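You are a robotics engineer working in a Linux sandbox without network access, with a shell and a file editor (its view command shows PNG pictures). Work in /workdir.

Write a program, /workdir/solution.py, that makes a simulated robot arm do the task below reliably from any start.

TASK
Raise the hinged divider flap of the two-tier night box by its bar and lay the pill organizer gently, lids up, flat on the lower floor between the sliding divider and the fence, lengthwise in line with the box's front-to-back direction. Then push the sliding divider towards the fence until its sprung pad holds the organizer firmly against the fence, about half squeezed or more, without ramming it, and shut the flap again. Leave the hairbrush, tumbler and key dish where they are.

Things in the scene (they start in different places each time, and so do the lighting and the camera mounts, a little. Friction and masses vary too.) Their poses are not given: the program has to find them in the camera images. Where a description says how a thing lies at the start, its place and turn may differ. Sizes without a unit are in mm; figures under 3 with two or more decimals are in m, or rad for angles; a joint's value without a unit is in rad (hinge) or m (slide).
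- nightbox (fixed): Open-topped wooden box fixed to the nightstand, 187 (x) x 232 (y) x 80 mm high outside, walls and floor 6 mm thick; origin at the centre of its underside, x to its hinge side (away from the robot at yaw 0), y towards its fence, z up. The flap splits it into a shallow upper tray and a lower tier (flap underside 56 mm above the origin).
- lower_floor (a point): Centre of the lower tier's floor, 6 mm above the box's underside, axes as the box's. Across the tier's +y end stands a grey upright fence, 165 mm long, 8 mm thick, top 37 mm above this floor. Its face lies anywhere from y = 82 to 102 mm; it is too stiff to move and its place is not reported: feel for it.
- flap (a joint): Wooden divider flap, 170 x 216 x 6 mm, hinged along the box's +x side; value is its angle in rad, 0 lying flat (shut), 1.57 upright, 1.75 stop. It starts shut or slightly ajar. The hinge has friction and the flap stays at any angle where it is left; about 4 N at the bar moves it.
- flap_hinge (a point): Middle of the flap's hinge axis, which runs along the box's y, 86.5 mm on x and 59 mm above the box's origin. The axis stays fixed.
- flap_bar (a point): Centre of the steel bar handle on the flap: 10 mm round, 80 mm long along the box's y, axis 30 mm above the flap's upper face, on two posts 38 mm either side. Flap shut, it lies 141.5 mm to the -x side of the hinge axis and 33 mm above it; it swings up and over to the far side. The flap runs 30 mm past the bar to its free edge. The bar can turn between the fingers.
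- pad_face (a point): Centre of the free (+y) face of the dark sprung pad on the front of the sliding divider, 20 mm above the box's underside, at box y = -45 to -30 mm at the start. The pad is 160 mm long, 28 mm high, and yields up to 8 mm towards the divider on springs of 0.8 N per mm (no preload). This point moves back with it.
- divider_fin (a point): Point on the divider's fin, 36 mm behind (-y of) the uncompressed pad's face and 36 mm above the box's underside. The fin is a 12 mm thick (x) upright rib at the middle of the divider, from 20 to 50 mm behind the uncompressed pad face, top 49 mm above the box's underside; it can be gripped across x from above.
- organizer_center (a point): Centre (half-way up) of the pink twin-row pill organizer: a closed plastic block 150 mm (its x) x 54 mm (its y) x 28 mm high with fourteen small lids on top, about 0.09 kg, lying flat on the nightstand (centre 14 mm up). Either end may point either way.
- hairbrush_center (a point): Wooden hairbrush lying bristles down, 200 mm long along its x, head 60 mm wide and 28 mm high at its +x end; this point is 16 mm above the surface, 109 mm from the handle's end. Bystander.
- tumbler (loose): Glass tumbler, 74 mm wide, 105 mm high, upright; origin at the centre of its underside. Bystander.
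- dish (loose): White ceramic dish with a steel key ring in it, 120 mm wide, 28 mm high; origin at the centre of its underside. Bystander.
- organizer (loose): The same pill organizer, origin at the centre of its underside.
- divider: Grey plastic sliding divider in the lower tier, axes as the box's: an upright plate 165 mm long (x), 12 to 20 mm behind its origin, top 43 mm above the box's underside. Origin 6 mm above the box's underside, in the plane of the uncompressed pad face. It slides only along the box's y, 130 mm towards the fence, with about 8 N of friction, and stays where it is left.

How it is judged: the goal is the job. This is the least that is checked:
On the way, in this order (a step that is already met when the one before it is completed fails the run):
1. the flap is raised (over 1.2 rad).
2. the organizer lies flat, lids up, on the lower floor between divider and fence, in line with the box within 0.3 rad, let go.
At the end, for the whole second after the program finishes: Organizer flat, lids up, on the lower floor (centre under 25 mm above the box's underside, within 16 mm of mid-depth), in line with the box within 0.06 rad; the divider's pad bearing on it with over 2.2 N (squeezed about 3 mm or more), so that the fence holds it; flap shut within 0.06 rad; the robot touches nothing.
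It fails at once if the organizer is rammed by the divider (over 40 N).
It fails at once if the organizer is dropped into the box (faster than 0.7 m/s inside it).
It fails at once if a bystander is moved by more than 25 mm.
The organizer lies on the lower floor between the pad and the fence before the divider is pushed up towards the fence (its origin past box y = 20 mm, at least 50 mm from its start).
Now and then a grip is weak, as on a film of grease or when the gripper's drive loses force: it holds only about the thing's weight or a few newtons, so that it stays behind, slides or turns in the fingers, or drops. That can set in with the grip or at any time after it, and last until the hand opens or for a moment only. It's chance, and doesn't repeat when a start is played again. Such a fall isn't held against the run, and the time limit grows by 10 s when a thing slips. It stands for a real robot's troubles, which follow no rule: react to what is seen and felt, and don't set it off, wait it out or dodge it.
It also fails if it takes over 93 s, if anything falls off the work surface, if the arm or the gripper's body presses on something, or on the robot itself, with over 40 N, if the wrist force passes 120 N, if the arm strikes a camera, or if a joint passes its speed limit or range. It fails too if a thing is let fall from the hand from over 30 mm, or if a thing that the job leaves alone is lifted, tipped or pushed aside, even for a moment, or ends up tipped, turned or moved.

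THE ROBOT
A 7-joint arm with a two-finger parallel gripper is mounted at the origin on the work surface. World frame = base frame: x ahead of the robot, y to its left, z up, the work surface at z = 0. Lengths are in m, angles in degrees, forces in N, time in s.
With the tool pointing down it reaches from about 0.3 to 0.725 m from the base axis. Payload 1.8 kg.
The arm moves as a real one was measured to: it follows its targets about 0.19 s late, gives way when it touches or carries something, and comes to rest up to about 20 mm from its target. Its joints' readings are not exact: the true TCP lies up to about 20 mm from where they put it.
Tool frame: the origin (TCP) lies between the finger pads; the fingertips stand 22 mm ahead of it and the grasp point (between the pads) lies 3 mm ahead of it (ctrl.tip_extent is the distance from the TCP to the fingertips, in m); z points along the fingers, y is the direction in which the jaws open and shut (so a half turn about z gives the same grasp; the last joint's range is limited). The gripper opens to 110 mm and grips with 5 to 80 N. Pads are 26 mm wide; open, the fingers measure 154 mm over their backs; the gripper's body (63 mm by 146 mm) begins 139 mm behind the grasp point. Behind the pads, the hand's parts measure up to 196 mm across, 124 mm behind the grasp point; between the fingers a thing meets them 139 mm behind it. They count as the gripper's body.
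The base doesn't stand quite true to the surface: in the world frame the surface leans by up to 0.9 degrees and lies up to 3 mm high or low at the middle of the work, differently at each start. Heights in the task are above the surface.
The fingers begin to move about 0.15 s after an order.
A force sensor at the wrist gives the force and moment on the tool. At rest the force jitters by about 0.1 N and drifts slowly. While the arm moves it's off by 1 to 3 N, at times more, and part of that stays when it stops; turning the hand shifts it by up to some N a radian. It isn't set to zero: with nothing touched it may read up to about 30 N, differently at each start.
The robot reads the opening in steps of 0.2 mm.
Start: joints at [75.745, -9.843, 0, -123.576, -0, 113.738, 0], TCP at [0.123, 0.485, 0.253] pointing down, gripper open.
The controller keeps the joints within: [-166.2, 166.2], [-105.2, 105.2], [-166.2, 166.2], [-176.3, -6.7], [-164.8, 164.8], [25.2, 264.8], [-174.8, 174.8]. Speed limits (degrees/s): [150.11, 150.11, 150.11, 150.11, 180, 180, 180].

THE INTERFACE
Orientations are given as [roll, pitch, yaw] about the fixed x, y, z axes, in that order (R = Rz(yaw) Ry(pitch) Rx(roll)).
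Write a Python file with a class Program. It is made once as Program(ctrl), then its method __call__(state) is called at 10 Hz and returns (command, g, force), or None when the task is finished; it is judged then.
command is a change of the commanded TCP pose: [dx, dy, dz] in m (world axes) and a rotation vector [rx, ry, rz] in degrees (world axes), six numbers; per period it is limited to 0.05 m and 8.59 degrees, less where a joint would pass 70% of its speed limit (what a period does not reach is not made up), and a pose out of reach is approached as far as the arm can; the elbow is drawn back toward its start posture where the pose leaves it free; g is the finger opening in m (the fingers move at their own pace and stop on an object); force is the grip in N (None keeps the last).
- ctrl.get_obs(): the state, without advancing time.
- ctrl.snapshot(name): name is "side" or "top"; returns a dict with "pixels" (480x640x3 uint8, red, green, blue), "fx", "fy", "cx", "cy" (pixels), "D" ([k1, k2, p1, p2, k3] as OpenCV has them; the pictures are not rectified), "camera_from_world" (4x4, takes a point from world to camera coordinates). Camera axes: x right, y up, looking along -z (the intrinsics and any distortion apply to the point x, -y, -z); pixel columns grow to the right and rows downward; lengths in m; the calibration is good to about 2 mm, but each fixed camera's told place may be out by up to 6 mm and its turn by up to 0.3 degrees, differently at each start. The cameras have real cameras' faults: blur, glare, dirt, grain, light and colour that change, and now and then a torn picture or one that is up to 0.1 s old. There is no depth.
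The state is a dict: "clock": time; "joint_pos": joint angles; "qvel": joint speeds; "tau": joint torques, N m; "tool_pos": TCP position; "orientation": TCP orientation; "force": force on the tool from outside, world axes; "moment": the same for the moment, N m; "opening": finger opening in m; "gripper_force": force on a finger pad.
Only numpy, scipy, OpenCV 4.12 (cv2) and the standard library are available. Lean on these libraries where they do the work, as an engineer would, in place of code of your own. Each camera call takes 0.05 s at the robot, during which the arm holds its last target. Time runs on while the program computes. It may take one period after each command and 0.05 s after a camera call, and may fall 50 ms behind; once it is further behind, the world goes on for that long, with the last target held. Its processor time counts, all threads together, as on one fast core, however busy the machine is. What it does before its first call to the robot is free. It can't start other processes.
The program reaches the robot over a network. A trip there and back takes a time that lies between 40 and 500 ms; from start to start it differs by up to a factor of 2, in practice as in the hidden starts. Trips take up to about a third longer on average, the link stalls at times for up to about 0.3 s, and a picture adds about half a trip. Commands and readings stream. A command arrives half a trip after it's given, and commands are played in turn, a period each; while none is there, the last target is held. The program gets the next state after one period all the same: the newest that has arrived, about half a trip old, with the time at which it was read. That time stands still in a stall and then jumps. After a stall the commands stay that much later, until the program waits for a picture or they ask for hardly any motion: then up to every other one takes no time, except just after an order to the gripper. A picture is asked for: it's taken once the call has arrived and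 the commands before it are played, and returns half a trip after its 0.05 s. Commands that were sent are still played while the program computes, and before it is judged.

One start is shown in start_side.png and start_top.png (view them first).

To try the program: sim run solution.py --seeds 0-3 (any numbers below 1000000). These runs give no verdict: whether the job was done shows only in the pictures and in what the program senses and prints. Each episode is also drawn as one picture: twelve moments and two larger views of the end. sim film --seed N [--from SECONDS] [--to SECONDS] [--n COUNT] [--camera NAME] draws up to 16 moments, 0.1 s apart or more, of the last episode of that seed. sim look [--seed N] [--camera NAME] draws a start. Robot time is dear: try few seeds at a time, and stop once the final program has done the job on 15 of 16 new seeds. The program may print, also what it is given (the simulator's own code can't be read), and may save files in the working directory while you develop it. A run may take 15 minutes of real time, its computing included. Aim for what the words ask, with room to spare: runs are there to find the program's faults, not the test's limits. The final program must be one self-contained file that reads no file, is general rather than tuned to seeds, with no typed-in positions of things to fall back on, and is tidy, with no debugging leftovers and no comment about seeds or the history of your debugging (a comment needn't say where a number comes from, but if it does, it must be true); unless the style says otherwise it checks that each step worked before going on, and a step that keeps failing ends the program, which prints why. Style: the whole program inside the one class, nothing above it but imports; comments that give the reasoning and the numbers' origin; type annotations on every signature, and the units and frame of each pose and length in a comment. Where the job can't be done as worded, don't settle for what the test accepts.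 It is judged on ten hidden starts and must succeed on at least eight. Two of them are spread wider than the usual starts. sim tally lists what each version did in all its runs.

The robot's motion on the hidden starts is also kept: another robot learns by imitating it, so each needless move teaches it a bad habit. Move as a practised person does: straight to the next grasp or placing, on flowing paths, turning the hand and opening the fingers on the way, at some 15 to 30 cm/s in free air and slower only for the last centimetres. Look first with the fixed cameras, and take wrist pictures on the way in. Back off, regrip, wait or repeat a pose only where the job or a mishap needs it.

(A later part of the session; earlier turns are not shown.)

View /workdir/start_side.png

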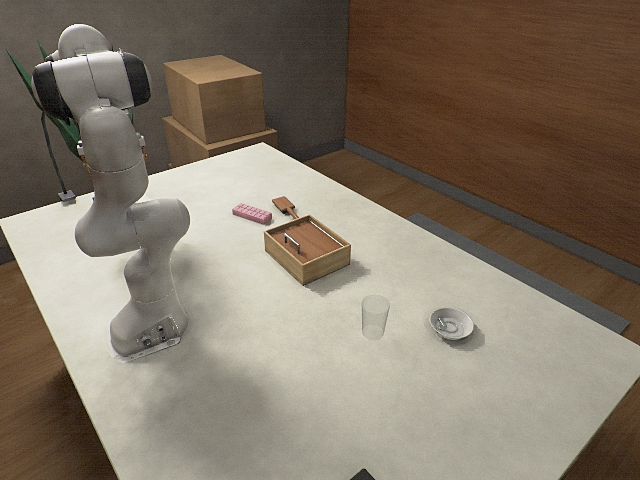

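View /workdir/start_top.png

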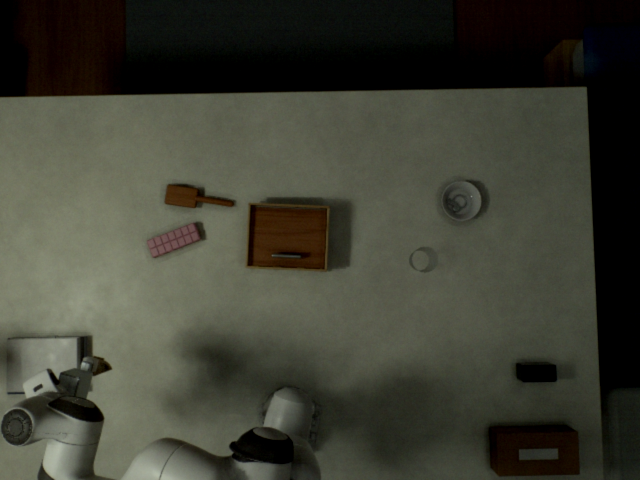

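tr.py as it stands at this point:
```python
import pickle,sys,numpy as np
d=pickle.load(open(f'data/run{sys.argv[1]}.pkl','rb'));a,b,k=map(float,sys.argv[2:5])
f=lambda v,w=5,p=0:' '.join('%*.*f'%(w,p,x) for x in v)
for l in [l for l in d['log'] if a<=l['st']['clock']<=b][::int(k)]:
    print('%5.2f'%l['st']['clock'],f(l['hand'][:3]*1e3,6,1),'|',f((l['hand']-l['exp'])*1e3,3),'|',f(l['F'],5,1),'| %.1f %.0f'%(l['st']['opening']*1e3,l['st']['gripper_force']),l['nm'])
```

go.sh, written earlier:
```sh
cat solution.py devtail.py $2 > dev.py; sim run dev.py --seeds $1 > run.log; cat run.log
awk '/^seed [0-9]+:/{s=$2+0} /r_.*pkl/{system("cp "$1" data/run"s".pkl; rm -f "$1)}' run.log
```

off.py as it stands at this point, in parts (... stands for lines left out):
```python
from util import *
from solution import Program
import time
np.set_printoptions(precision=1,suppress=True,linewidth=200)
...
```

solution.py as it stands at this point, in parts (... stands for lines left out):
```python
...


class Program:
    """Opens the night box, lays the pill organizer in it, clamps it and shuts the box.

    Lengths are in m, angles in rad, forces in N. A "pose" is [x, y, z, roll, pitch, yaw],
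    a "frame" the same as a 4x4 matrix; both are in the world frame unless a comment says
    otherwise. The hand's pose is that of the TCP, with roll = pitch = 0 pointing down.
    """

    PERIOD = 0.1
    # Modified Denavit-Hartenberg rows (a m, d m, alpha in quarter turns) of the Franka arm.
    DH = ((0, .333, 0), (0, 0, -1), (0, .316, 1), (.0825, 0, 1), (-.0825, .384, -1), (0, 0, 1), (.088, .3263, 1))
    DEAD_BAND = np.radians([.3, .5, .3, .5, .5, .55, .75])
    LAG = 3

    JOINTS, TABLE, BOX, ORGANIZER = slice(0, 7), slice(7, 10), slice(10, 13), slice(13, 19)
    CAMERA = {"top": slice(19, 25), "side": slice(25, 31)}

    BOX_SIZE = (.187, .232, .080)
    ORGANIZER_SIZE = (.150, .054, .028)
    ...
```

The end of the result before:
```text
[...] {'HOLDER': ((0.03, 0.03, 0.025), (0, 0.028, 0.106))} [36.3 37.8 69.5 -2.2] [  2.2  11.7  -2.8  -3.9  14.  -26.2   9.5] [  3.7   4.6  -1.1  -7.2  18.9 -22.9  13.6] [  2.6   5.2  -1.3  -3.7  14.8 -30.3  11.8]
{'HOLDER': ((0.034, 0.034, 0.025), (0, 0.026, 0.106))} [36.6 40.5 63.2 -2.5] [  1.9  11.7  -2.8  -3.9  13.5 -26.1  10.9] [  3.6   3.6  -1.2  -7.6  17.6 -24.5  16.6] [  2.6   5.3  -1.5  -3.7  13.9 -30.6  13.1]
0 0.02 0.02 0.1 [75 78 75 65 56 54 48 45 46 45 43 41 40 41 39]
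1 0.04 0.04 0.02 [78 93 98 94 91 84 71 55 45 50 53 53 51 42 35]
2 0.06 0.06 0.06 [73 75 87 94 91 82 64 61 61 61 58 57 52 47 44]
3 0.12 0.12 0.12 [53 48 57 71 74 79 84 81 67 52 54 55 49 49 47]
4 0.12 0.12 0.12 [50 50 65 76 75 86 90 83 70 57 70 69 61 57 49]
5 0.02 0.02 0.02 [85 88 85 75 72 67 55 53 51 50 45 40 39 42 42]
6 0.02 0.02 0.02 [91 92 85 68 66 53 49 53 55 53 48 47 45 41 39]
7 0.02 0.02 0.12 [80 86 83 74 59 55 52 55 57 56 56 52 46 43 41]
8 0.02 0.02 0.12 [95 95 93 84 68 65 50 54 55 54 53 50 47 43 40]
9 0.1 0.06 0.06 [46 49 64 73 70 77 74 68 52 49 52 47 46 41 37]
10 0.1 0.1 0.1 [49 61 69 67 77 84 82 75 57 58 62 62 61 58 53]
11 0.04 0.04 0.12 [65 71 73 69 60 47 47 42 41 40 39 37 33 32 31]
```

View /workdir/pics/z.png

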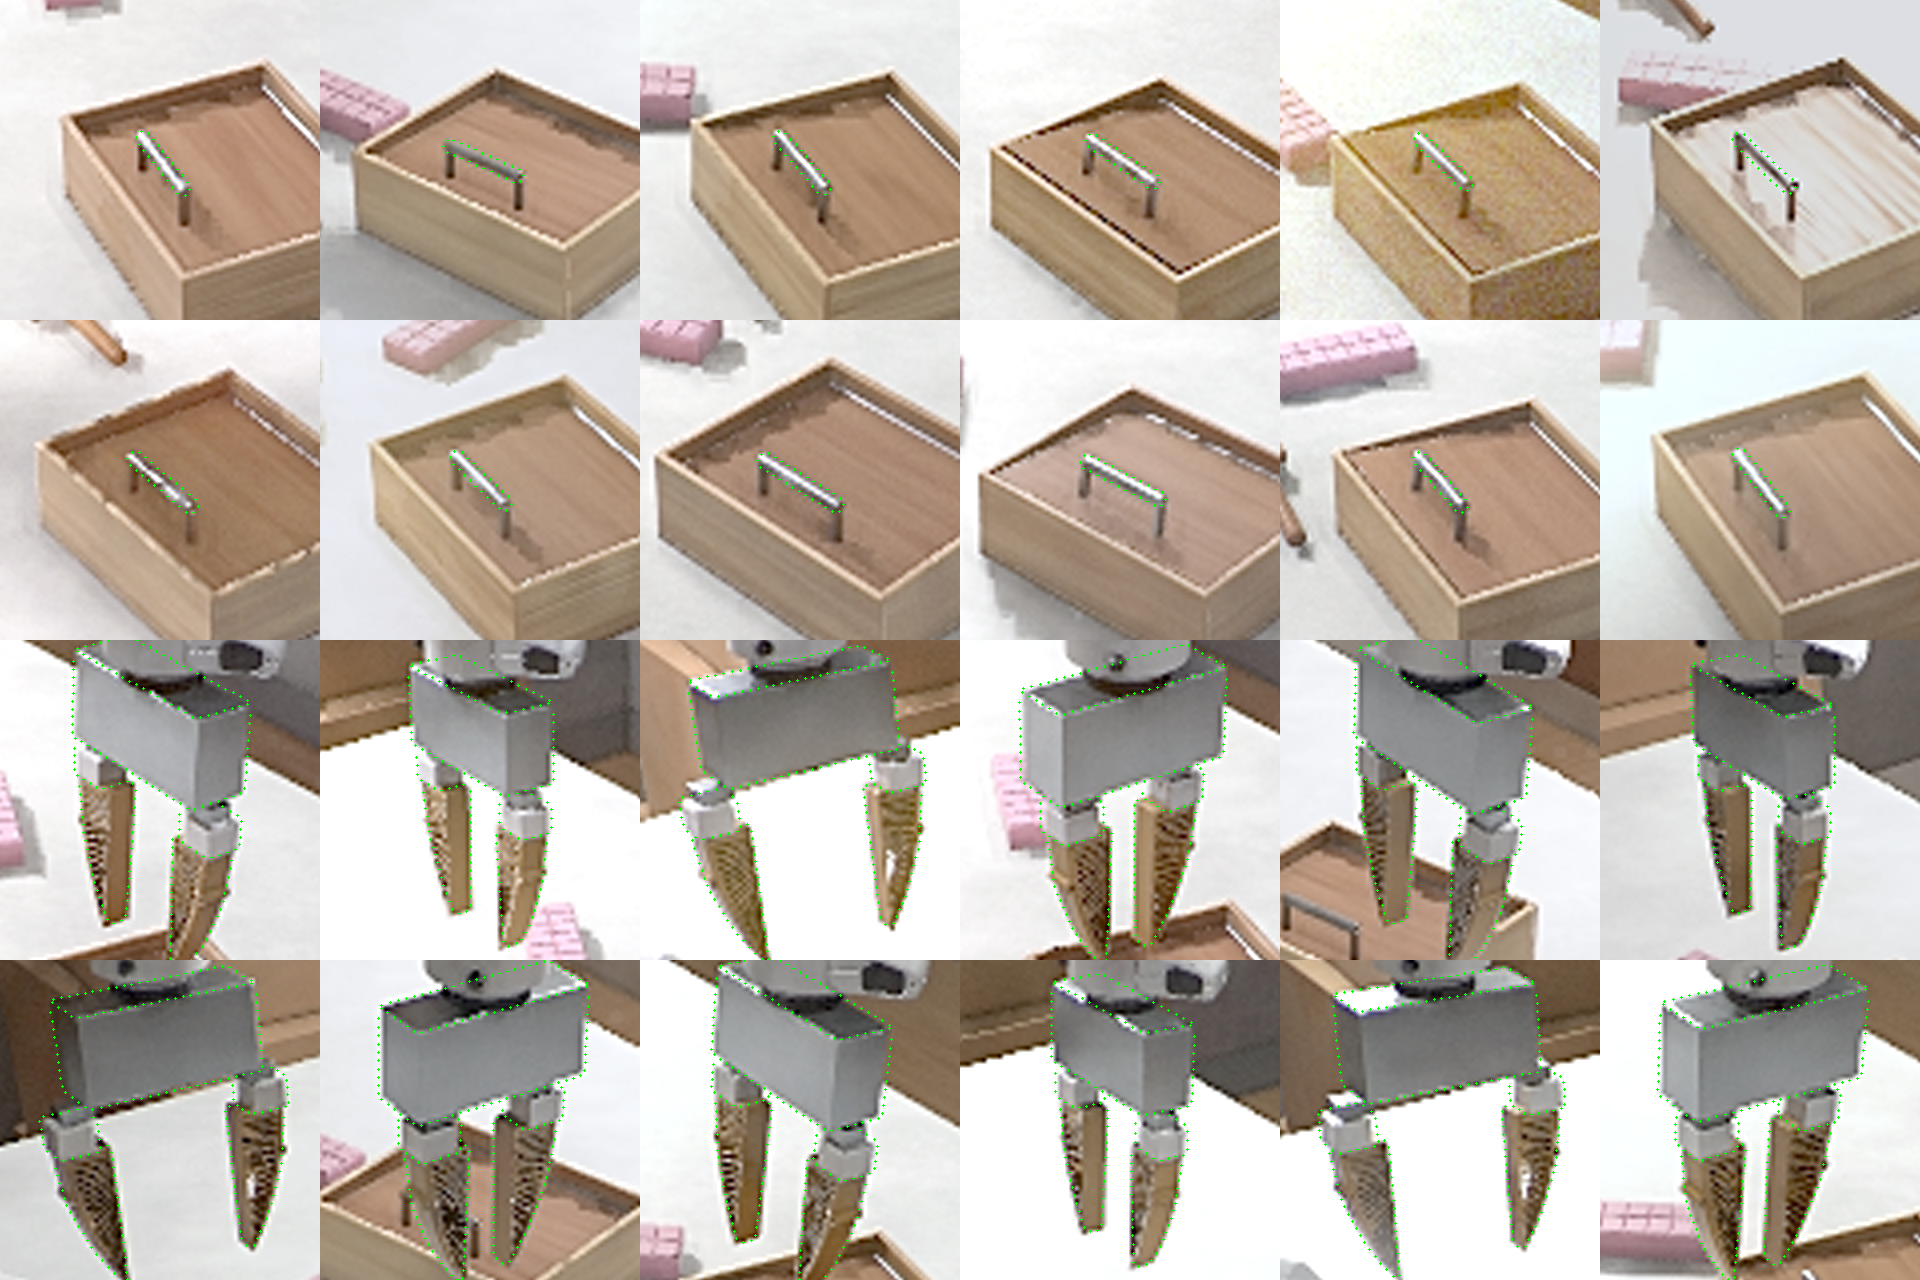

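```bash
cd /workdir; cat > solution.py <<'E'
from collections import deque
from itertools import product
from typing import Any, Callable, Generator, Optional, Sequence

import cv2
import numpy as np
from scipy.spatial.transform import Rotation


class Program:
    """Opens the night box, lays the pill organizer in it, clamps it and shuts the box.

    Joint readings and camera mounts are each out by more than the 10 mm that the organizer has
    to spare at either end. So one Kalman filter holds those errors together with the places of
    the things, and is fed with the outlines of box, organizer and hand in the two cameras.
    The steps are generators that yield one command per period.

    Lengths are in m, angles in rad, speeds in m/s, forces in N, unless a comment says otherwise.
    A "pose" is [x, y, z, roll, pitch, yaw], a "frame" is the same as a 4x4 matrix, and a "solid"
    is the corners of a convex shape. The frames are:
      world   the robot's base;
      table   as the world, but lying in the leaning work surface;
      box     centre of its underside, x to the hinge, y to the fence;
      flap    middle of the hinge, axes as the box's while the flap is shut;
      hand    the TCP, y across the jaws, z up to the wrist (pointing down is roll = pitch = 0).
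    """

    PERIOD = .1  # s
    TRIES = 4

    # From the task's description.
    BOX_SIZE = (.187, .232, .080)
    ORGANIZER_SIZE = (.150, .054, .028)
    HINGE = np.array([.0865, 0, .059])  # box frame
    BAR = np.array([-.1415, 0, .033])  # flap frame
    BAR_LENGTH = .080
    FIN_THICKNESS = .012
    GRASP_AHEAD = .003  # from the TCP to the grasp point
    LAID_Z = .020  # box frame: the organizer's centre on the 6 mm floor

    # Chosen to suit those sizes; places are in the box frame.
    RAISED = 1.66  # past upright, which makes room for the hand, and short of the stop at 1.75
    BAR_OPENING = .106  # 13 mm to spare at either end of the bar
    LAY_Y = .028  # about midway between the nearest pad (-30 mm) and the nearest fence (82 mm)
    FIN_Y = -.082  # here the 26 mm pads meet the fin and miss the plate wherever the divider starts
    FIN_Z = .046  # fingertips below the plate's top, so that even a slipping grip pushes the divider
    OVER_RIM = .125  # TCP height at which the fingertips clear the walls by 23 mm
    OVER_FLAP = .28  # and the raised flap by 27 mm
    FAST, NEAR, TOUCH = .26, .09, .025  # speeds in free air, near things and into contact

    # The Franka's modified Denavit-Hartenberg rows (a, d, sine of alpha). The last d reaches the
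    # TCP; with it the chain reproduces the reported tool pose.
    DH = ((0, .333, 0), (0, 0, -1), (0, .316, 1), (.0825, 0, 1), (-.0825, .384, -1), (0, 0, 1), (.088, .3263, 1))
    # A rough model of how far friction holds the arm back: assumed joint springs (N m/rad), with
    # tool springs (N/m, N m/rad) and friction (N m) rounded from fits to recorded free moves.
    JOINT_SPRINGS = np.diag([40, 30, 50, 25, 35, 25, 10])
    TOOL_SPRINGS = np.diag([100, 100, 100, 4, 4, 4])
    FRICTION = np.array([.35, .55, .25, .5, .7, .5, .33])

    # The hand's looks, in the hand frame, measured in camera pictures.
    FINGER = ((-.022, .008, .002), (.005, .0095, .018), (.045, .0115, .033), (.097, .013, .04))  # z, half width, thickness
    HOLDER = ((.027, .03, .023), (0, .027, .109))  # size and centre; y counts from the pad
    BODY = ((.049, .145, .071), (0, 0, .1715))  # size and centre
    CAP = (.401, .033)  # z and radius of the dark disc on top of the wrist

    # Parts of the filter's state x.
    JOINTS = slice(0, 7)  # true angles less their readings
    TABLE = slice(7, 10)  # height, roll and pitch of the surface in the world
    BOX = slice(10, 13)  # x, y and yaw in the table frame
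    ORGANIZER = slice(13, 19)  # pose of its centre in the table frame or, while held, the hand frame
    CAMERA = {"top": slice(19, 25), "side": slice(25, 31)}  # errors of the told poses, camera frame

    class Failed(Exception):
        """A step cannot be done; the text says why."""

    def __init__(self, ctrl: Any) -> None:
        self.ctrl = ctrl
        # Standard deviations of the order of the errors that the task states.
        joints, table, camera = [.008, .012, .008, .012, .015, .018, .012], [.002, .008, .008], [.003] * 3 + [.0025] * 3
        self.cov = np.diag(np.square(joints + table + [.1] * 9 + camera * 2))
        self.x = np.zeros(len(self.cov))
        self.flap = 0.0  # its angle as last seen or felt
        self.opening, self.grip = self.BAR_OPENING, 40.0
        self.reshape: Optional[tuple[float, float]] = None  # an opening, and the box z above which it is ordered
        self.gripped = 0.0  # the opening when the jaws last closed
        self.heading = np.zeros(7)  # -1..1: the way each joint last moved
        self.lead = np.zeros(6)  # world twist by which the target leads, against friction
        self.strain = np.zeros(6)  # world twist of the corrections since the last tare
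        self.forces: deque = deque(maxlen=3)
        self.zero = np.zeros(3)
        self.clock = -1.0
        self.steps = self._run()

    def __call__(self, state: dict) -> Optional[tuple[np.ndarray, float, float]]:
        self.state, self.fresh, self.clock = state, state["clock"] > self.clock, state["clock"]
        self.forces.append(state["force"])
        try:
            return next(self.steps, None)
        except self.Failed as reason:
            print(f"Stopped: {reason}.")
            return None

    # ------------------------------------------------------------------ the job

    def _run(self) -> Generator:
        if not (yield from self._look(self._find_scene)):
            raise self.Failed("the cameras do not show both the box and the organizer")
        yield from self._reach_bar()
        yield from self._swing(self.RAISED)
        yield from self._stow()
        yield from self._clamp()
        yield from self._shut()
        print("Done: the organizer is clamped and the flap is shut.")

    def _reach_bar(self) -> Generator:
        """Goes over the bar and sees where the hand truly is; failing that, against another background."""
        for aside in ((0, 0, 0), (0, .06, .04), (-.04, -.05, .07)):  # world frame
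            yield from self._move((self._over_bar(self.flap, .07) + (*aside, 0, 0, 0), self.FAST))
            if (yield from self._look(self._find_hand)):
                return
        raise self.Failed("the cameras do not show the hand")

    def _swing(self, goal: float) -> Generator:
        """From above the bar, turns the flap to the goal angle and lets go.

        The jaws take the bar by its ends: it then turns freely about their axis, and no finger
        has to fit into the 25 mm between the bar and the upright flap.
        """
        def seated() -> bool:
            # 10 N is well over the 4 N of the hinge plus the drag of the bar turning in the jaws.
            return goal == 0 and self._flap_by_hand() < .04 and self._force()[2] > 10

        for _ in range(self.TRIES):
            if ((yield from self._descend(self._over_bar(self.flap, .035), self._over_bar(self.flap)))
                    and (yield from self._close(self.BAR_LENGTH, soft=[(0, 1, 0)]))):
                legs = [(self._over_bar(angle), .15) for angle in np.linspace(self.flap, goal, 16)[1:]]
                if goal == 0:
                    legs.append((legs[-1][0] - (0, 0, .04, 0, 0, 0), self.TOUCH))
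                yield from self._move(*legs, soft=self._off_arc, stop=lambda: self._slipped() or seated())
                self.flap = max(self._flap_by_hand(), 0)
                done = not self._slipped() and (seated() if goal == 0 else self.flap > goal - .1)
                yield from self._release(self.BAR_OPENING)
                if done:
                    return
            else:
                yield from self._release(self.BAR_OPENING)
            print("The bar was missed or has slipped; looking for it.")
            yield from self._move((self._risen(self._in_box()[2] + .07), self.FAST))
            yield from self._look(self._find_hand_and_flap)
            yield from self._move((self._over_bar(self.flap, .07), self.FAST))
        raise self.Failed("the flap cannot be " + ("shut" if goal == 0 else "raised"))

    def _stow(self) -> Generator:
        """Brings the organizer to the lower floor, and fetches it again if it is lost on the way."""
        for _ in range(self.TRIES):
            start = self.x[self.ORGANIZER].copy()
            if (yield from self._pick()) and (yield from self._carry()) and (yield from self._lay()):
                return
            print("The organizer was missed or has slipped; looking for it.")
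            yield from self._search(start)
            x, y, z, roll, pitch, yaw = self._organizer_in_box()
            if abs(x) < .016 and -.02 < y < .08 and z < self.LAID_Z + .007 and abs(yaw) < .25 and np.hypot(roll, pitch) < .2:
                return
        raise self.Failed("the organizer cannot be held")

    def _pick(self) -> Generator:
        """Takes the organizer across its middle; returns whether it is held."""
        yield from self._travel(self._over_organizer(.055), .080)
        yield from self._look(self._refine)
        if self.flap < 1.52:  # it would then hang over the organizer's way down
            yield from self._travel(self._over_bar(self.flap, .08), self.BAR_OPENING)
            yield from self._swing(self.RAISED)
            yield from self._travel(self._over_organizer(.055), .080)
        if not ((yield from self._descend(self._over_organizer(.035), self._over_organizer(0)))
                and (yield from self._close(self.ORGANIZER_SIZE[1]))):
            yield from self._release(.080)
            return False
        held = np.linalg.inv(self._hand(self.x)) @ self._box(self.x) @ self._frame(self._organizer_in_box())
        # The jaws centre and square it; it is free only to slide or pitch between them.
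        self._assume(self.ORGANIZER, self._pose(held) * (1, 0, 1, 0, 1, 0), (.006, .0005, .005, .01, .15, .01))
        return True

    def _carry(self) -> Generator:
        """Lifts the organizer over the wall; returns whether it is still held."""
        x, y, z, *_ = self._in_box()
        _, _, below, _, pitch, _ = self.x[self.ORGANIZER]
        length, _, thickness = self.ORGANIZER_SIZE
        height = self.BOX_SIZE[2] + .025 + thickness / 2 - below + abs(np.sin(pitch)) * length / 2
        legs = [(self._risen(max(height, z + .02)), self.FAST)]
        if y > .17:  # come into line before passing the raised flap's side edge at y = 108 mm
            legs.append((self._at(min(x * .17 / y, -.012), .17, height), self.FAST))
        legs.append((self._at(-.004, self.LAY_Y, height - .008), self.FAST))
        return (yield from self._move(*legs, stop=self._slipped))

    def _lay(self) -> Generator:
        """Sets the organizer down by touch and lets go; returns False if it has slipped out."""
        def above_floor() -> float:
            return self._in_box(self._held(self.x))[2] - self.LAID_Z

        def landed() -> bool:
            # Near the floor any force over the moving sensor's error counts; higher up it must be plain.
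            return self._slipped() or self._force()[2] > (3 if above_floor() < .004 else 8)

        for _ in range(self.TRIES):
            hover = self.planned[-1]
            self._find_held(self._shoot("side"))
            along, _, below, _, pitch, _ = self.x[self.ORGANIZER]
            if abs(pitch) > .1:
                self.grip = 12.0  # light enough for the floor to turn it flat
            # The raised flap takes 4 mm of the depth, so the middle of the way in is at x = -2 mm.
            x, z = -.002 - along, self.LAID_Z - below
            self._tare()
            yield from self._move((self._at(x, self.LAY_Y, self._in_box()[2] - .01), self.NEAR),
                                  (self._at(x, self.LAY_Y, z + .022), self.NEAR),
                                  (self._at(x, self.LAY_Y, z - .015), self.TOUCH), stop=landed)
            if self._slipped():
                return False
            if above_floor() < .015:  # fence, divider and walls would all hold it over 25 mm up
                yield from self._release(self.ORGANIZER_SIZE[1] + .016)
                return True
            yield from self._relax()
            yield from self._move((hover, self.NEAR))
        raise self.Failed("something keeps the organizer from reaching the lower floor")

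    def _search(self, start: np.ndarray) -> Generator:
        """Finds a lost organizer: at its start pose (table frame), or else with the arm out of the view."""
        self.opening = .080
        yield from self._move((self._risen(max(self._in_box(self._frame(self.planned[-1]))[2], self.OVER_RIM)), self.FAST))
        self._assume(self.ORGANIZER, start, (.006, .006, .0005, .002, .002, .08))
        near = np.linalg.norm(self._organizer_in_box()[:2] - self._in_box()[:2]) < .06
        if near and self._sight_organizer(self._shoot("side"), self._lying):
            return
        for x, y in ((-.09, -.15), (-.03, -.22)):  # box frame: beside it, away from the carrying path
            yield from self._move((self._risen(.2), self.FAST), (self._at(-.06, self._in_box()[1], .21), self.FAST),
                                  (self._at(x, y, .21), self.FAST))
            if (yield from self._look(self._find_fallen)):
                return
        raise self.Failed("the organizer has fallen and is not seen lying on its broad side")

    def _clamp(self) -> Generator:
        """Pushes the divider by its fin until the pad's springs are felt to be squeezed."""
        def fin(y: float, z: float = self.FIN_Z) -> np.ndarray:
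            # This quarter turn points the bulge of the wrist away from the flap.
            return self._at(0, y, z, yaw=-np.pi / 2)

        def squeezed() -> bool:
            # The springs add 6.4 N over their 8 mm. Friction is what was felt over 12 mm back.
            y, push = self._in_box()[1], -self._force()[1]
            felt.append((y, push))
            sliding = [force for place, force in felt if self.FIN_Y + .008 < place < y - .012]
            return push > (np.median(sliding) + 6.4 if sliding and y > nearest else 25)

        # Hand y (box frame) at a full squeeze, over all places of fence and divider and any slip
        # along the fin, with 6 mm for error. With no organizer it would be 54 mm more.
        nearest, farthest = -.022, .033
        felt: list[tuple[float, float]] = []
        for _ in range(self.TRIES):
            self.reshape = (.036, .085)
            yield from self._move((self._risen(self.OVER_RIM), self.FAST), (fin(self.FIN_Y + .012, self.OVER_RIM), self.FAST),
                                  (fin(self.FIN_Y, self.OVER_RIM - .015), self.NEAR), within=.012)
            if ((yield from self._descend(fin(self.FIN_Y)))
                    and (yield from self._close(self.FIN_THICKNESS, soft=[(1, 0, 0)]))):
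                break
            yield from self._release(.036)
        else:
            raise self.Failed("the divider's fin cannot be gripped")
        # The arm gives way by a measured 2.5 mm per N, so the target has to run well past the end,
        # and at touching speed the force grows by only 1 N per period.
        yield from self._move((fin(-.01), .06), (fin(0), self.TOUCH), (fin(.1), self.TOUCH),
                              soft=lambda: [(1, 0, 0), (0, 0, 1)], stop=lambda: squeezed() or self._in_box()[1] > farthest)
        clamped = squeezed() and nearest < self._in_box()[1] < farthest
        yield from self._release(.030, pause=2)
        if not clamped:
            raise self.Failed("the divider did not come to bear on the organizer where the fence can be")

    def _shut(self) -> Generator:
        """Shuts the flap, lifts the hand clear and checks the flap by sight."""
        for _ in range(2):
            yield from self._travel(self._over_bar(self.flap, .07), self.BAR_OPENING, within=.02)
            yield from self._swing(0)
            yield from self._move((self._over_bar(0, .09), self.FAST))
            self._find_flap([self._shoot("side")], 0, .3)
            if self.flap < .09:  # seating was felt already; sight is good to only about 0.04 rad
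                return
        raise self.Failed("the flap does not stay shut")

    # ------------------------------------------------------------------ places

    def _at(self, x: float, y: float, z: float, pitch: float = 0, yaw: float = 0) -> np.ndarray:
        """The world pose of a pose in the box frame."""
        return self._pose(self._box(self.x) @ self._frame([x, y, z, 0, pitch, yaw]))

    def _in_box(self, frame: Optional[np.ndarray] = None) -> np.ndarray:
        """The pose in the box frame of a world frame, by default the hand's."""
        return self._pose(np.linalg.inv(self._box(self.x)) @ (self._hand(self.x) if frame is None else frame))

    def _risen(self, z: float) -> np.ndarray:
        """The world pose straight above the last planned one, at box height z."""
        return self.planned[-1] + (0, 0, z - self._in_box(self._frame(self.planned[-1]))[2], 0, 0, 0)

    def _over_bar(self, angle: float, above: float = 0) -> np.ndarray:
        """The hand's world pose that far above its grasp of the bar, with the flap at that angle."""
        x, y, z = self._apply(self._flap_frame(angle), self.BAR)
        # Near the end of its reach the wrist leans back; 0.15 rad still clears the flap's edge.
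        lean = np.clip((np.hypot(*self._at(x, y, z)[:2]) - .67) / .6, 0, .15)
        return self._at(x - above * lean, y, z + self.GRASP_AHEAD + above, pitch=-lean)

    def _flap_by_hand(self) -> float:
        """The flap's angle, if the bar is at the grasp point."""
        x, _, z = self._in_box()[:3] - self.HINGE
        return np.arctan2(z - self.GRASP_AHEAD, -x) - np.arctan2(self.BAR[2], -self.BAR[0])

    def _off_arc(self) -> list[np.ndarray]:
        """The directions (box frame) in which the hinge does not let the bar move."""
        radial = self._flap_frame(self._flap_by_hand())[:3, :3] @ self.BAR
        return [radial / np.linalg.norm(radial), np.array([0, 1, 0])]

    def _organizer_in_box(self) -> np.ndarray:
        """The lying organizer's pose in the box frame, taking the end that needs less turning as its front."""
        pose = self._in_box(self._lying(self.x))
        return pose if abs(pose[5]) < np.pi / 2 + .02 else self._in_box(self._lying(self.x) * (-1, -1, 1, 1))

    def _over_organizer(self, above: float) -> np.ndarray:
        """The hand's world pose that far above a grasp with the fingertips 5 mm over the organizer's underside."""
        x, y, z, _, _, yaw = self._organizer_in_box()
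        # Close beside the raised flap the hand, 83 mm to either side, leans away from its edge.
        lean = np.clip((.21 - y) / .12, 0, .2) if x > .02 and y > .14 else 0
        grasp = self._frame([x, y, z, -lean, 0, 0]) @ self._frame([0, 0, .013 + above, 0, 0, yaw])
        return self._pose(self._box(self.x) @ grasp)

    # ------------------------------------------------------------------ moves

    def _travel(self, goal: np.ndarray, opening: float, within: float = .005) -> Generator:
        """Takes the empty hand to a world pose, over walls and flap, and sets the jaws on the way."""
        start, end = self._in_box(), self._in_box(self._frame(goal))
        line = np.linspace(start, end, 21)
        # Heights needed along the way; the margins are the hand's half width and a little more.
        by_box = (abs(line[:, 0]) < .15) & (abs(line[:, 1]) < .18)
        by_flap = (line[:, 0] > (.02 if self.flap > 1.5 else -.1)) & (abs(line[:, 1]) < .21)
        need = np.maximum(by_box * self.OVER_RIM, by_flap * self.OVER_FLAP)
        low = np.flatnonzero((need == need.max()) & (line[:, 2] < need))
        corners = []
        if len(low):
            corners = [self._at(*start[:2], need.max(), start[4], (start[5] + end[5]) / 2 if start[2] < .1 else start[5]),
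                       self._at(*line[low[-1], :2], need.max(), *line[low[-1], 4:])]
            if start[2] < .1:  # leave the box before turning
                corners.insert(0, self._risen(self.OVER_RIM - .005))
        self.reshape = (opening, min(start[2] + .07, need.max() - .015) if len(low) else 0)
        yield from self._move(*[(pose, self.FAST) for pose in corners + [goal]], within=within)

    def _descend(self, *poses: np.ndarray) -> Generator:
        """Goes down through world poses to a grasp; returns False if the fingers land on something."""
        self._tare()
        return (yield from self._move(*[(pose, self.NEAR) for pose in poses], within=.003, stop=lambda: self._force()[2] > 7))

    def _close(self, width: float, soft: Sequence = ()) -> Generator:
        """Grips a thing of that width; returns whether the jaws stopped on it."""
        self._tare()
        # Ordered only 12 mm past the thing, the jaws show a slip without snapping shut.
        self.opening, self.grip = width - .012, 40.0
        for period in range(12):
            before = self.state["opening"]
            yield self._order(self.planned[-1], soft)
            if period > 2 and self.fresh and abs(before - self.state["opening"]) < .0005 and before < width + .007:
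                break
        self.gripped = self.state["opening"]
        return abs(self.gripped - width) < .007

    def _slipped(self) -> bool:
        return self.state["opening"] < self.gripped - .005

    def _relax(self) -> Generator:
        """Takes the target back to where the hand is, so that the soft arm does not spring when freed."""
        back = self._twist(self.planned[-1], self._pose(self._hand(self.x))) - self.strain
        self._rebase()
        yield self._order(self.planned[-1], trim=back)

    def _release(self, opening: float, pause: int = 0) -> Generator:
        """Relaxes the arm and, that many periods later, opens the jaws."""
        yield from self._relax()
        for period in range(12):
            if period >= pause:
                self.opening = opening
            yield self._order(self.planned[-1], trim=np.zeros(6))
            if self.state["opening"] > opening - .008:
                break

    def _move(self, *legs: tuple[np.ndarray, float], within: float = .005,
              stop: Callable[[], bool] = bool, soft: Callable[[], Sequence] = tuple) -> Generator:
        """Flows through legs (world pose, speed) until within that distance of the end.

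        The hand yields in the directions that soft() gives. Returns False as soon as stop() holds.
        """
        path = self._path(legs)
        end = path[-1]
        for period, pose in enumerate([*path, *[end] * 8]):
            if stop():
                return False
            if period >= len(path) and all(np.linalg.norm(place - end[:3]) < within
                                           for place in (self.expected[:3], self._hand(self.x)[:3, 3])):
                break
            yield self._order(pose, soft())
        return True

    def _path(self, legs: Sequence[tuple[np.ndarray, float]]) -> np.ndarray:
        """One world pose per period along the legs, with rounded corners and limited acceleration."""
        rounding, acceleration = .05, .6  # m, m/s^2
        scale = np.array([1, 1, 1, .2, .2, .2])  # m per rad: keeps turns under the 8.59 degrees a period
        corners = [self.planned[-1]] + [pose for pose, _ in legs]
        lengths = np.linalg.norm(np.diff(corners, axis=0) * scale, axis=1) + 1e-9
        cuts = np.r_[np.minimum(rounding, np.minimum(lengths[:-1], lengths[1:]) / 2), 0]
        t = np.linspace(0, 1, 21)[1:, None]
        poses, speeds = [corners[0]], [0.0]
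        for k, (corner, speed) in enumerate(legs):
            enter = corner + (corners[k] - corner) * cuts[k] / lengths[k]
            poses.extend(poses[-1] + t * (enter - poses[-1]))
            speeds.extend([speed] * len(t))
            if k + 1 < len(legs):
                leave = corner + (corners[k + 2] - corner) * cuts[k] / lengths[k + 1]
                poses.extend((1 - t) ** 2 * enter + 2 * t * (1 - t) * corner + t ** 2 * leave)
                speeds.extend(np.linspace(speed, legs[k + 1][1], len(t)))
        gaps = np.linalg.norm(np.diff(poses, axis=0) * scale, axis=1) + 1e-9
        speeds[-1] = 0.0
        for k, gap in enumerate(gaps):
            speeds[k + 1] = min(speeds[k + 1], np.sqrt(speeds[k] ** 2 + 2 * acceleration * gap))
        for k, gap in reversed(list(enumerate(gaps))):
            speeds[k] = min(speeds[k], np.sqrt(speeds[k + 1] ** 2 + 2 * acceleration * gap))
        times = np.r_[0, np.cumsum(2 * gaps / np.add(speeds[:-1], speeds[1:]))]
        ticks = np.linspace(0, times[-1], int(times[-1] / self.PERIOD) + 2)[1:]
        return np.transpose([np.interp(ticks, times, column) for column in np.transpose(poses)])

    def _order(self, pose: np.ndarray, soft: Sequence = (), trim: Optional[np.ndarray] = None) -> tuple[np.ndarray, float, float]:
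        """The command for the next planned world pose: the step, a lead against friction and a correction."""
        links = self._links(self.x)
        axes = links[:, :3, 2]
        jacobian = np.c_[np.cross(axes, links[-1, :3, 3] - links[:, :3, 3]), axes].T
        step = self._twist(self.planned[-1], pose)
        # Friction changes sides within the first few mrad after a joint turns round.
        self.heading = np.clip(self.heading + np.linalg.pinv(jacobian) @ step / .004, -1, 1)
        springs = self.JOINT_SPRINGS + jacobian.T @ self.TOOL_SPRINGS @ jacobian
        lead, self.lead = self.lead, jacobian @ np.linalg.solve(springs, self.FRICTION * self.heading)
        # Readings were measured to trail the plan by three periods: two of delay, one of smoothing.
        before, self.expected = self.expected, (self.expected + self.planned[0]) / 2
        self.planned.append(pose)
        if trim is None:
            trim = self._correction(self._twist(before, self.expected), soft) * self.fresh
        self.strain = self.strain + trim
        if self.reshape and self._in_box()[2] > self.reshape[1]:
            self.opening, self.reshape = self.reshape[0], None
        command = step + self.lead - lead + trim
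        return np.r_[command[:3], np.degrees(command[3:])], self.opening, self.grip

    def _correction(self, pace: np.ndarray, soft: Sequence) -> np.ndarray:
        """A world twist against the pose error or, in the soft directions (box frame), against the force."""
        error = self._twist(self._pose(self._hand(self.x)), self.expected)
        for part, slow, most in ((slice(0, 3), .0015, .008), (slice(3, 6), .01, .03)):
            # At a pace (per period) over slow, error along the path is mostly the link's uneven delay.
            error[part] -= pace[part] * (error[part] @ pace[part]) / (pace[part] @ pace[part] + slow ** 2)
            error[part] = np.clip(error[part], -most, most)
        trim = .2 * error  # both gains are low enough for three periods of delay
        for direction in soft:
            axis = self._box(self.x)[:3, :3] @ direction
            trim[:3] += axis * (np.clip(.00025 * self._force() @ direction, -.003, .003) - trim[:3] @ axis)
        return trim

    def _rebase(self) -> None:
        """Starts the plan afresh from where the hand is."""
        self.expected = self._pose(self._hand(self.x))
        self.planned = deque([self.expected] * 2, maxlen=2)

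    def _tare(self) -> None:
        """Takes the present force and target as those of a hand that touches nothing."""
        self.zero, self.strain = np.mean(self.forces, axis=0), np.zeros(6)

    def _force(self) -> np.ndarray:
        """The force on the hand since the last tare, along the box's axes."""
        return (self.state["force"] - self.zero) @ self._box(self.x)[:3, :3]

    # ------------------------------------------------------------------ finding things

    def _look(self, find: Callable[[dict, dict], bool]) -> Generator:
        """Gives find() a top and a side picture, and new ones if it fails, as a picture may be torn."""
        x, cov = self.x, self.cov
        for _ in range(3):
            found = find(self._shoot("top"), self._shoot("side"))
            if not found:
                self.x, self.cov = x, cov
            self._rebase()
            if found:
                return True
            yield self._order(self.planned[-1])
        return False

    def _find_scene(self, top: dict, side: dict) -> bool:
        thickness = self.ORGANIZER_SIZE[2]
        box = self._rectangle(top, "wood", self.BOX_SIZE, self.BOX_SIZE[2])
        organizer = self._rectangle(top, "pink", self.ORGANIZER_SIZE, thickness)
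        if box is None or organizer is None:
            return False
        self._assume(self.BOX, box, (.03, .03, .1))
        self._assume(self.ORGANIZER, (*organizer[:2], thickness / 2, 0, 0, organizer[2]), (.03, .03, .0005, .002, .002, .1))
        if not (self._sight(top, self._box, [self._box_solid()], "wood", 5) and self._sight_organizer(top, self._lying)
                and self._sight(side, self._box, [self._box_solid()], "wood", 10)):
            return False
        # These two only add to the accuracy: the box or the picture's border may hide them.
        self._sight_organizer(side, self._lying)
        self._find_cap(top)
        self._find_flap([top, side], 0, .3)
        return True

    def _find_cap(self, top: dict) -> bool:
        """From above, the arm hides the fingers, but the wrist's dark cap lies on their axis."""
        height, radius = self.CAP
        turn = np.linspace(0, 2 * np.pi, 40, endpoint=False)
        ring = np.c_[radius * np.cos(turn), radius * np.sin(turn), np.full(len(turn), height)]
        return self._sight(top, self._hand, [ring], "dark", 15)

    def _find_hand(self, top: dict, side: dict, search: int = 10) -> bool:
        cap = self._find_cap(top)
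        wrist = self._apply(self._hand(self.x), self._cuboid((.07, .07, .06), (0, 0, .25)))
        return self._sight(side, self._hand, self._hand_solids(side), "any", search, [wrist]) and cap

    def _refine(self, top: dict, side: dict) -> bool:
        """Improves on what is known of hand and flap; a hand that is not made out leaves it as it was."""
        self._find_hand(top, side, 4)
        self._find_flap([top, side], self.flap - .3, self.flap + .2)
        return True

    def _find_hand_and_flap(self, top: dict, side: dict) -> bool:
        """After a slip the hand has run on past the bar, by less than 0.7 rad."""
        found = self._find_hand(top, side)
        self._find_flap([top, side], self.flap - .7, self.flap + .7)
        return found

    def _find_flap(self, shots: Sequence[dict], low: float, high: float) -> None:
        """Takes as the flap's angle the one in that range at which its outline best meets edges."""
        leaf = [self._cuboid((.17, .216, .006), (-.0865, 0, 0))] if high > .3 else []  # else it is inside the box
        handle = [self._cuboid((.008, self.BAR_LENGTH, .008), self.BAR)]
        handle += [self._cuboid((.006, .006, .03), self.BAR + (0, y, -.015)) for y in (-.038, .038)]
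        angles = np.arange(max(low, 0), min(high, 1.76), .02)
        scores, box = np.zeros(len(angles)), self._box(self.x)
        for shot in shots:
            image, covers = self._tint(shot, "any"), self._covers(shot, box[:3, 3])
            for k, angle in enumerate(angles):
                frame = box @ self._flap_frame(angle)
                solids = handle + leaf if self._eye(shot, frame)[2] > 0 else leaf + handle
                scores[k] += self._match(shot, image, frame, solids, covers)
        self.flap = float(angles[scores.argmax()])

    def _find_held(self, side: dict) -> None:
        """Sees whether the organizer has slid or turned in the jaws; if unseen it is taken to sit as gripped."""
        self._sight_organizer(side, self._held)
        self._rebase()

    def _find_fallen(self, top: dict, side: dict) -> bool:
        """A fallen organizer may lie on a wall or lean on one: the side view picks its height and slope."""
        place = self._rectangle(top, "pink", self.ORGANIZER_SIZE, .05)
        if place is None:
            return False
        table, solids, image = self._table(self.x), [self._cuboid(self.ORGANIZER_SIZE)], self._tint(side, "pink")
        centre = self._apply(table, [(*place[:2], .05)])
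        pixel, covers = self._project(top, centre), self._covers(side, centre[0])
        poses = [(*self._unproject(top, pixel, z + .007)[0], z, 0, pitch, place[2])
                 for z in np.arange(.014, .105, .006) for pitch in np.linspace(-.6, .6, 13)
                 if z - .075 * abs(np.sin(pitch)) > .01]
        best = max(poses, key=lambda pose: self._match(side, image, table @ self._frame(pose), solids, covers))
        self._assume(self.ORGANIZER, best, (.01, .01, .006, .15, .08, .1))
        found = self._sight_organizer(top, self._lying)
        self._sight_organizer(side, self._lying)
        return found

    def _sight_organizer(self, shot: dict, body: Callable[[np.ndarray], np.ndarray]) -> bool:
        covers = self._covers(shot, body(self.x)[:3, 3])
        return self._sight(shot, body, [self._cuboid(self.ORGANIZER_SIZE)], "pink", 5, covers)

    def _assume(self, part: slice, value: Sequence[float], spread: Sequence[float]) -> None:
        """Starts a part of the state anew, with those standard deviations."""
        self.x, self.cov = self.x.copy(), self.cov.copy()
        self.x[part] = value
        self.cov[part, :] = self.cov[:, part] = 0
        self.cov[part, part] = np.diag(np.square(spread))

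    def _sight(self, shot: dict, body: Callable[[np.ndarray], np.ndarray], solids: list[np.ndarray], kind: str,
               search: int, covers: Sequence[np.ndarray] = ()) -> bool:
        """Updates the filter from an outline, sought within search pixels; returns whether it was found.

        body(x) is the world frame in which the solids are given. Lengths in here are in pixels.
        """
        def seen(x: np.ndarray) -> np.ndarray:
            return self._project(shot, self._apply(body(x), points), x)

        points, normals = self._outline(shot, body(self.x), solids, covers)
        if len(points) < 15:
            return False
        # Shift the whole outline onto the edges, then find the edge across each of its points.
        image, pixels = self._tint(shot, kind), seen(self.x)
        shifts = np.array(list(product(range(-search, search + 1), repeat=2)))
        shift = shifts[np.sqrt(self._contrast(image, pixels + shifts[:, None], normals)).mean(axis=1).argmax()]
        across = np.linspace(-2.5, 2.5, 21)
        profile = self._contrast(image, pixels + shift + across[:, None, None] * normals, normals)
        peak = profile.max(axis=0)
        crest = np.maximum(profile - .7 * peak, 0) + 1e-9
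        offset = across @ crest / crest.sum(axis=0) + normals @ shift
        found = (peak > max(.25 * np.median(peak), .015)) & (abs(across[profile.argmax(axis=0)]) < 2.5)

        # Three more unknowns belong to this picture alone: a small shift, and swelling by blur.
        size = len(self.x)
        slopes = [((seen(self.x + 1e-5 * unit) - pixels) * normals).sum(axis=1) / 1e-5 for unit in np.eye(size)]
        model = np.c_[np.transpose(slopes), normals, np.ones(len(points))]
        prior = np.diag(np.r_[np.zeros(size), np.array([.25, .25, .5]) ** -2])
        prior[:size, :size] = np.linalg.inv(self.cov)
        residual = offset - normals @ shift
        for _ in range(6):  # Cauchy weights keep stray edges from pulling
            weight = found / (.6 ** 2 + 2 * residual ** 2)
            cov = np.linalg.inv(prior + model.T * weight @ model)
            change = cov @ (model.T * weight @ offset)
            residual = offset - model @ change
        # A fit that few points share, or that is over six standard deviations off, is a false one.
        agrees = found & (abs(residual) < .8)
        if agrees.mean() < .45 or change @ prior @ change > 36:
            return False
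        self.x, self.cov = self.x + change[:size], cov[:size, :size]
        return True

    # ------------------------------------------------------------------ pictures

    def _shoot(self, name: str) -> dict:
        """A snapshot, with its colours scaled so that the work surface is neutral whatever the light."""
        shot = dict(self.ctrl.snapshot(name), name=name)
        self.state = self.ctrl.get_obs()
        shot["K"] = np.array([[shot["fx"], 0, shot["cx"]], [0, shot["fy"], shot["cy"]], [0, 0, 1]])
        reach = self._project(shot, np.array([(.2, -.55, 0), (.88, -.55, 0), (.88, .6, 0), (.2, .6, 0)]))  # world frame
        shot["area"] = cv2.fillConvexPoly(np.zeros(shot["pixels"].shape[:2], np.uint8), np.int32(reach), 1) > 0
        image = shot["pixels"].astype(np.float32)
        shot["image"] = image / np.maximum(np.median(image[shot["area"]][::7], axis=0), 1)
        return shot

    @staticmethod
    def _tint(shot: dict, kind: str) -> np.ndarray:
        """An image in which that kind of thing is bright; "wood" and "pink" ignore grey shadows."""
        image = cv2.GaussianBlur(shot["image"], (0, 0), .7)
        if kind == "any":
            return np.sqrt(image)
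        return image @ np.float32({"wood": (1, 0, -1), "pink": (1, -1.5, .5), "dark": (-.3, -.4, -.3)}[kind])

    def _rectangle(self, top: dict, kind: str, size: Sequence[float], height: float) -> Optional[np.ndarray]:
        """x, y and yaw (table frame, within a quarter turn) of the patch of that tint that best fits the size."""
        shade = cv2.GaussianBlur(self._tint(top, kind) / (top["image"].mean(axis=2) + .15), (0, 0), .8)
        disc = cv2.getStructuringElement(cv2.MORPH_ELLIPSE, (11, 11))  # 30 mm: cuts off a brush handle
        best, least = None, .3
        for level in (.1, .16, .25, .4, .6):  # glare and coloured light leave no single good threshold
            mask = cv2.morphologyEx(np.uint8((shade > level) & top["area"]), cv2.MORPH_CLOSE, np.ones((3, 3)))
            cv2.drawContours(mask, cv2.findContours(mask, cv2.RETR_EXTERNAL, cv2.CHAIN_APPROX_SIMPLE)[0], -1, 1, -1)
            mask = cv2.morphologyEx(mask, cv2.MORPH_OPEN, disc)
            for contour in cv2.findContours(mask, cv2.RETR_EXTERNAL, cv2.CHAIN_APPROX_SIMPLE)[0]:
                centre, sides, degrees = cv2.minAreaRect(np.float32(self._unproject(top, contour, height)))
                if (sides[0] > sides[1]) != (size[0] > size[1]):
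                    sides, degrees = sides[::-1], degrees + 90
                misfit = np.abs(np.divide(sides, size[:2]) - 1).max()
                if misfit < least:
                    best, least = np.r_[centre, np.radians((degrees + 90) % 180 - 90)], misfit
        return best

    @staticmethod
    def _contrast(image: np.ndarray, pixels: np.ndarray, normals: np.ndarray) -> np.ndarray:
        """How much a tint falls off along the normals, or how much a colour image changes."""
        inner, outer = (cv2.remap(image, np.float32(pixels + side * normals), None, cv2.INTER_LINEAR,
                                  borderMode=cv2.BORDER_REPLICATE) for side in (-.8, .8))
        return np.maximum(inner - outer, 0) if image.ndim == 2 else np.linalg.norm(inner - outer, axis=2)

    def _match(self, shot: dict, image: np.ndarray, frame: np.ndarray, solids: list[np.ndarray],
               covers: Sequence[np.ndarray]) -> float:
        """How well the outline of solids in that world frame meets edges; a very short one counts less."""
        points, normals = self._outline(shot, frame, solids, covers)
        if not len(points):
            return 0.0
        pixels = self._project(shot, self._apply(frame, points))
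        return np.sqrt(self._contrast(image, pixels[None], normals)).sum() / (len(points) + 5)

    def _outline(self, shot: dict, frame: np.ndarray, solids: list[np.ndarray],
                 covers: Sequence[np.ndarray]) -> tuple[np.ndarray, np.ndarray]:
        """Points (in the frame) two pixels apart on the solids' outlines, and outward normals in the picture.

        A solid is hidden by those listed before it and by the covers (world frame).
        """
        rings = [cv2.convexHull(np.float32(self._project(shot, cover))) for cover in covers]
        points, normals = [], []
        for solid in solids:
            pixels = np.float32(self._project(shot, self._apply(frame, solid)))
            hull = cv2.convexHull(pixels, returnPoints=False)[:, 0]
            for i, j in zip(hull, np.roll(hull, -1)):
                along = pixels[j] - pixels[i]
                length = np.hypot(*along)
                count = round(length / 2)
                for t in (np.arange(count) + .5) / max(count, 1):
                    pixel = (pixels[i] + t * along).tolist()
                    if all(cv2.pointPolygonTest(ring, pixel, True) < -1 for ring in rings):
                        points.append(solid[i] + t * (solid[j] - solid[i]))
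                        normals.append((along[1] / length, -along[0] / length))
            rings.append(pixels[hull])
        return np.reshape(points, (-1, 3)), np.reshape(normals, (-1, 2))

    def _covers(self, shot: dict, point: np.ndarray) -> list[np.ndarray]:
        """World solids that may hide a thing at that world point: the hand, and the walls before it."""
        box, hand, corners = self._box(self.x), self._hand(self.x), self._box_solid()
        eye, point = self._eye(shot, box), self._apply(np.linalg.inv(box), point)
        walls = [corners[corners[:, k] == face] for k in (0, 1) for face in np.unique(corners[:, k])
                 if (eye[k] - face) * (point[k] - face) < 0 and point[2] < self.BOX_SIZE[2]]
        return [self._apply(box, wall) for wall in walls] + [self._apply(hand, part) for part in self._hand_solids(shot)]

    def _camera(self, shot: dict, x: np.ndarray) -> np.ndarray:
        """Takes world points to the corrected camera, in OpenCV's axes."""
        return np.diag([1, -1, -1, 1]) @ self._frame(x[self.CAMERA[shot["name"]]]) @ shot["camera_from_world"]

    def _eye(self, shot: dict, frame: np.ndarray) -> np.ndarray:
        """The camera's place in that frame."""
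        return np.linalg.inv(self._camera(shot, self.x) @ frame)[:3, 3]

    def _project(self, shot: dict, points: np.ndarray, x: Optional[np.ndarray] = None) -> np.ndarray:
        """The pixels of world points."""
        local = self._apply(self._camera(shot, self.x if x is None else x), points)
        return cv2.projectPoints(local, np.zeros(3), np.zeros(3), shot["K"], shot["D"])[0][:, 0]

    def _unproject(self, shot: dict, pixels: np.ndarray, height: float) -> np.ndarray:
        """x and y (table frame) of what the pixels show at that height."""
        camera = np.linalg.inv(self._camera(shot, self.x) @ self._table(self.x))
        rays = cv2.undistortPoints(np.float64(pixels).reshape(-1, 1, 2), shot["K"], shot["D"])[:, 0]
        rays = np.c_[rays, np.ones(len(rays))] @ camera[:3, :3].T
        return (camera[:3, 3] + rays * (height - camera[2, 3]) / rays[:, 2:])[:, :2]

    # ------------------------------------------------------------------ world frames for a state x, and shapes

    def _links(self, x: np.ndarray) -> np.ndarray:
        frame, frames = np.eye(4), []
        for (a, d, sa), q in zip(self.DH, np.radians(self.state["joint_pos"]) + x[self.JOINTS]):
            c, s, ca = np.cos(q), np.sin(q), 1 - abs(sa)
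            frame = frame @ [[c, -s, 0, a], [s * ca, c * ca, -sa, -sa * d], [s * sa, c * sa, ca, ca * d], [0, 0, 0, 1]]
            frames.append(frame)
        return np.array(frames)

    def _hand(self, x: np.ndarray) -> np.ndarray:
        return self._links(x)[-1] * (1, -1, -1, 1)

    def _table(self, x: np.ndarray) -> np.ndarray:
        height, roll, pitch = x[self.TABLE]  # the height holds at mid-reach, 0.55 m ahead of the base
        return self._frame([0, 0, height + .55 * pitch, roll, pitch, 0])

    def _box(self, x: np.ndarray) -> np.ndarray:
        ahead, left, yaw = x[self.BOX]
        return self._table(x) @ self._frame([ahead, left, 0, 0, 0, yaw])

    def _lying(self, x: np.ndarray) -> np.ndarray:
        return self._table(x) @ self._frame(x[self.ORGANIZER])

    def _held(self, x: np.ndarray) -> np.ndarray:
        return self._hand(x) @ self._frame(x[self.ORGANIZER])

    def _flap_frame(self, angle: float) -> np.ndarray:
        """The flap's frame within the box frame."""
        return self._frame([*self.HINGE, 0, angle, 0])

    def _box_solid(self) -> np.ndarray:
        return self._cuboid(self.BOX_SIZE, (0, 0, self.BOX_SIZE[2] / 2))

    def _hand_solids(self, shot: dict) -> list[np.ndarray]:
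        """The body's top face, the body, and holders and fingers (hand frame), those in front first."""
        body, holder = self._cuboid(*self.BODY), self._cuboid(*self.HOLDER)
        finger = np.array([(side * width, back, z) for z, width, thickness in self.FINGER
                           for side in (-1, 1) for back in (0, thickness)])
        near = np.copysign(1, self._eye(shot, self._hand(self.x))[1])
        jaws = [(part + (0, self.state["opening"] / 2, 0)) * (1, side, 1) for side in (near, -near) for part in (holder, finger)]
        return [body[1::2], body, *jaws]

    @staticmethod
    def _cuboid(size: Sequence[float], centre: Sequence[float] = (0, 0, 0)) -> np.ndarray:
        return np.array(list(product((-.5, .5), repeat=3))) * size + centre

    @staticmethod
    def _frame(pose: Sequence[float]) -> np.ndarray:
        frame = np.eye(4)
        frame[:3, :3], frame[:3, 3] = Rotation.from_euler("xyz", pose[3:]).as_matrix(), pose[:3]
        return frame

    @staticmethod
    def _pose(frame: np.ndarray) -> np.ndarray:
        return np.r_[frame[:3, 3], Rotation.from_matrix(frame[:3, :3]).as_euler("xyz")]

    @staticmethod
    def _apply(frame: np.ndarray, points: Sequence) -> np.ndarray:
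        return np.asarray(points) @ frame[:3, :3].T + frame[:3, 3]

    @staticmethod
    def _twist(start: np.ndarray, end: np.ndarray) -> np.ndarray:
        """The shift and rotation vector from one world pose to another."""
        turn = Rotation.from_euler("xyz", end[3:]) * Rotation.from_euler("xyz", start[3:]).inv()
        return np.r_[end[:3] - start[:3], turn.as_rotvec()]
E
cat > mk.sh <<'E'
sed 's/^        if agrees.mean() </        self._note(shot, kind, pixels + normals * offset[:, None], agrees, agrees.mean(), change @ prior @ change, change, shift, residual, points)\n&/' solution.py > soldev.py
E
sed -i 's/^cat solution.py/bash mk.sh; cat soldev.py/' go.sh; sed -i 's/from solution/from soldev/' off.py
bash go.sh 4; python3 tr.py 4 2.5 99 2
```

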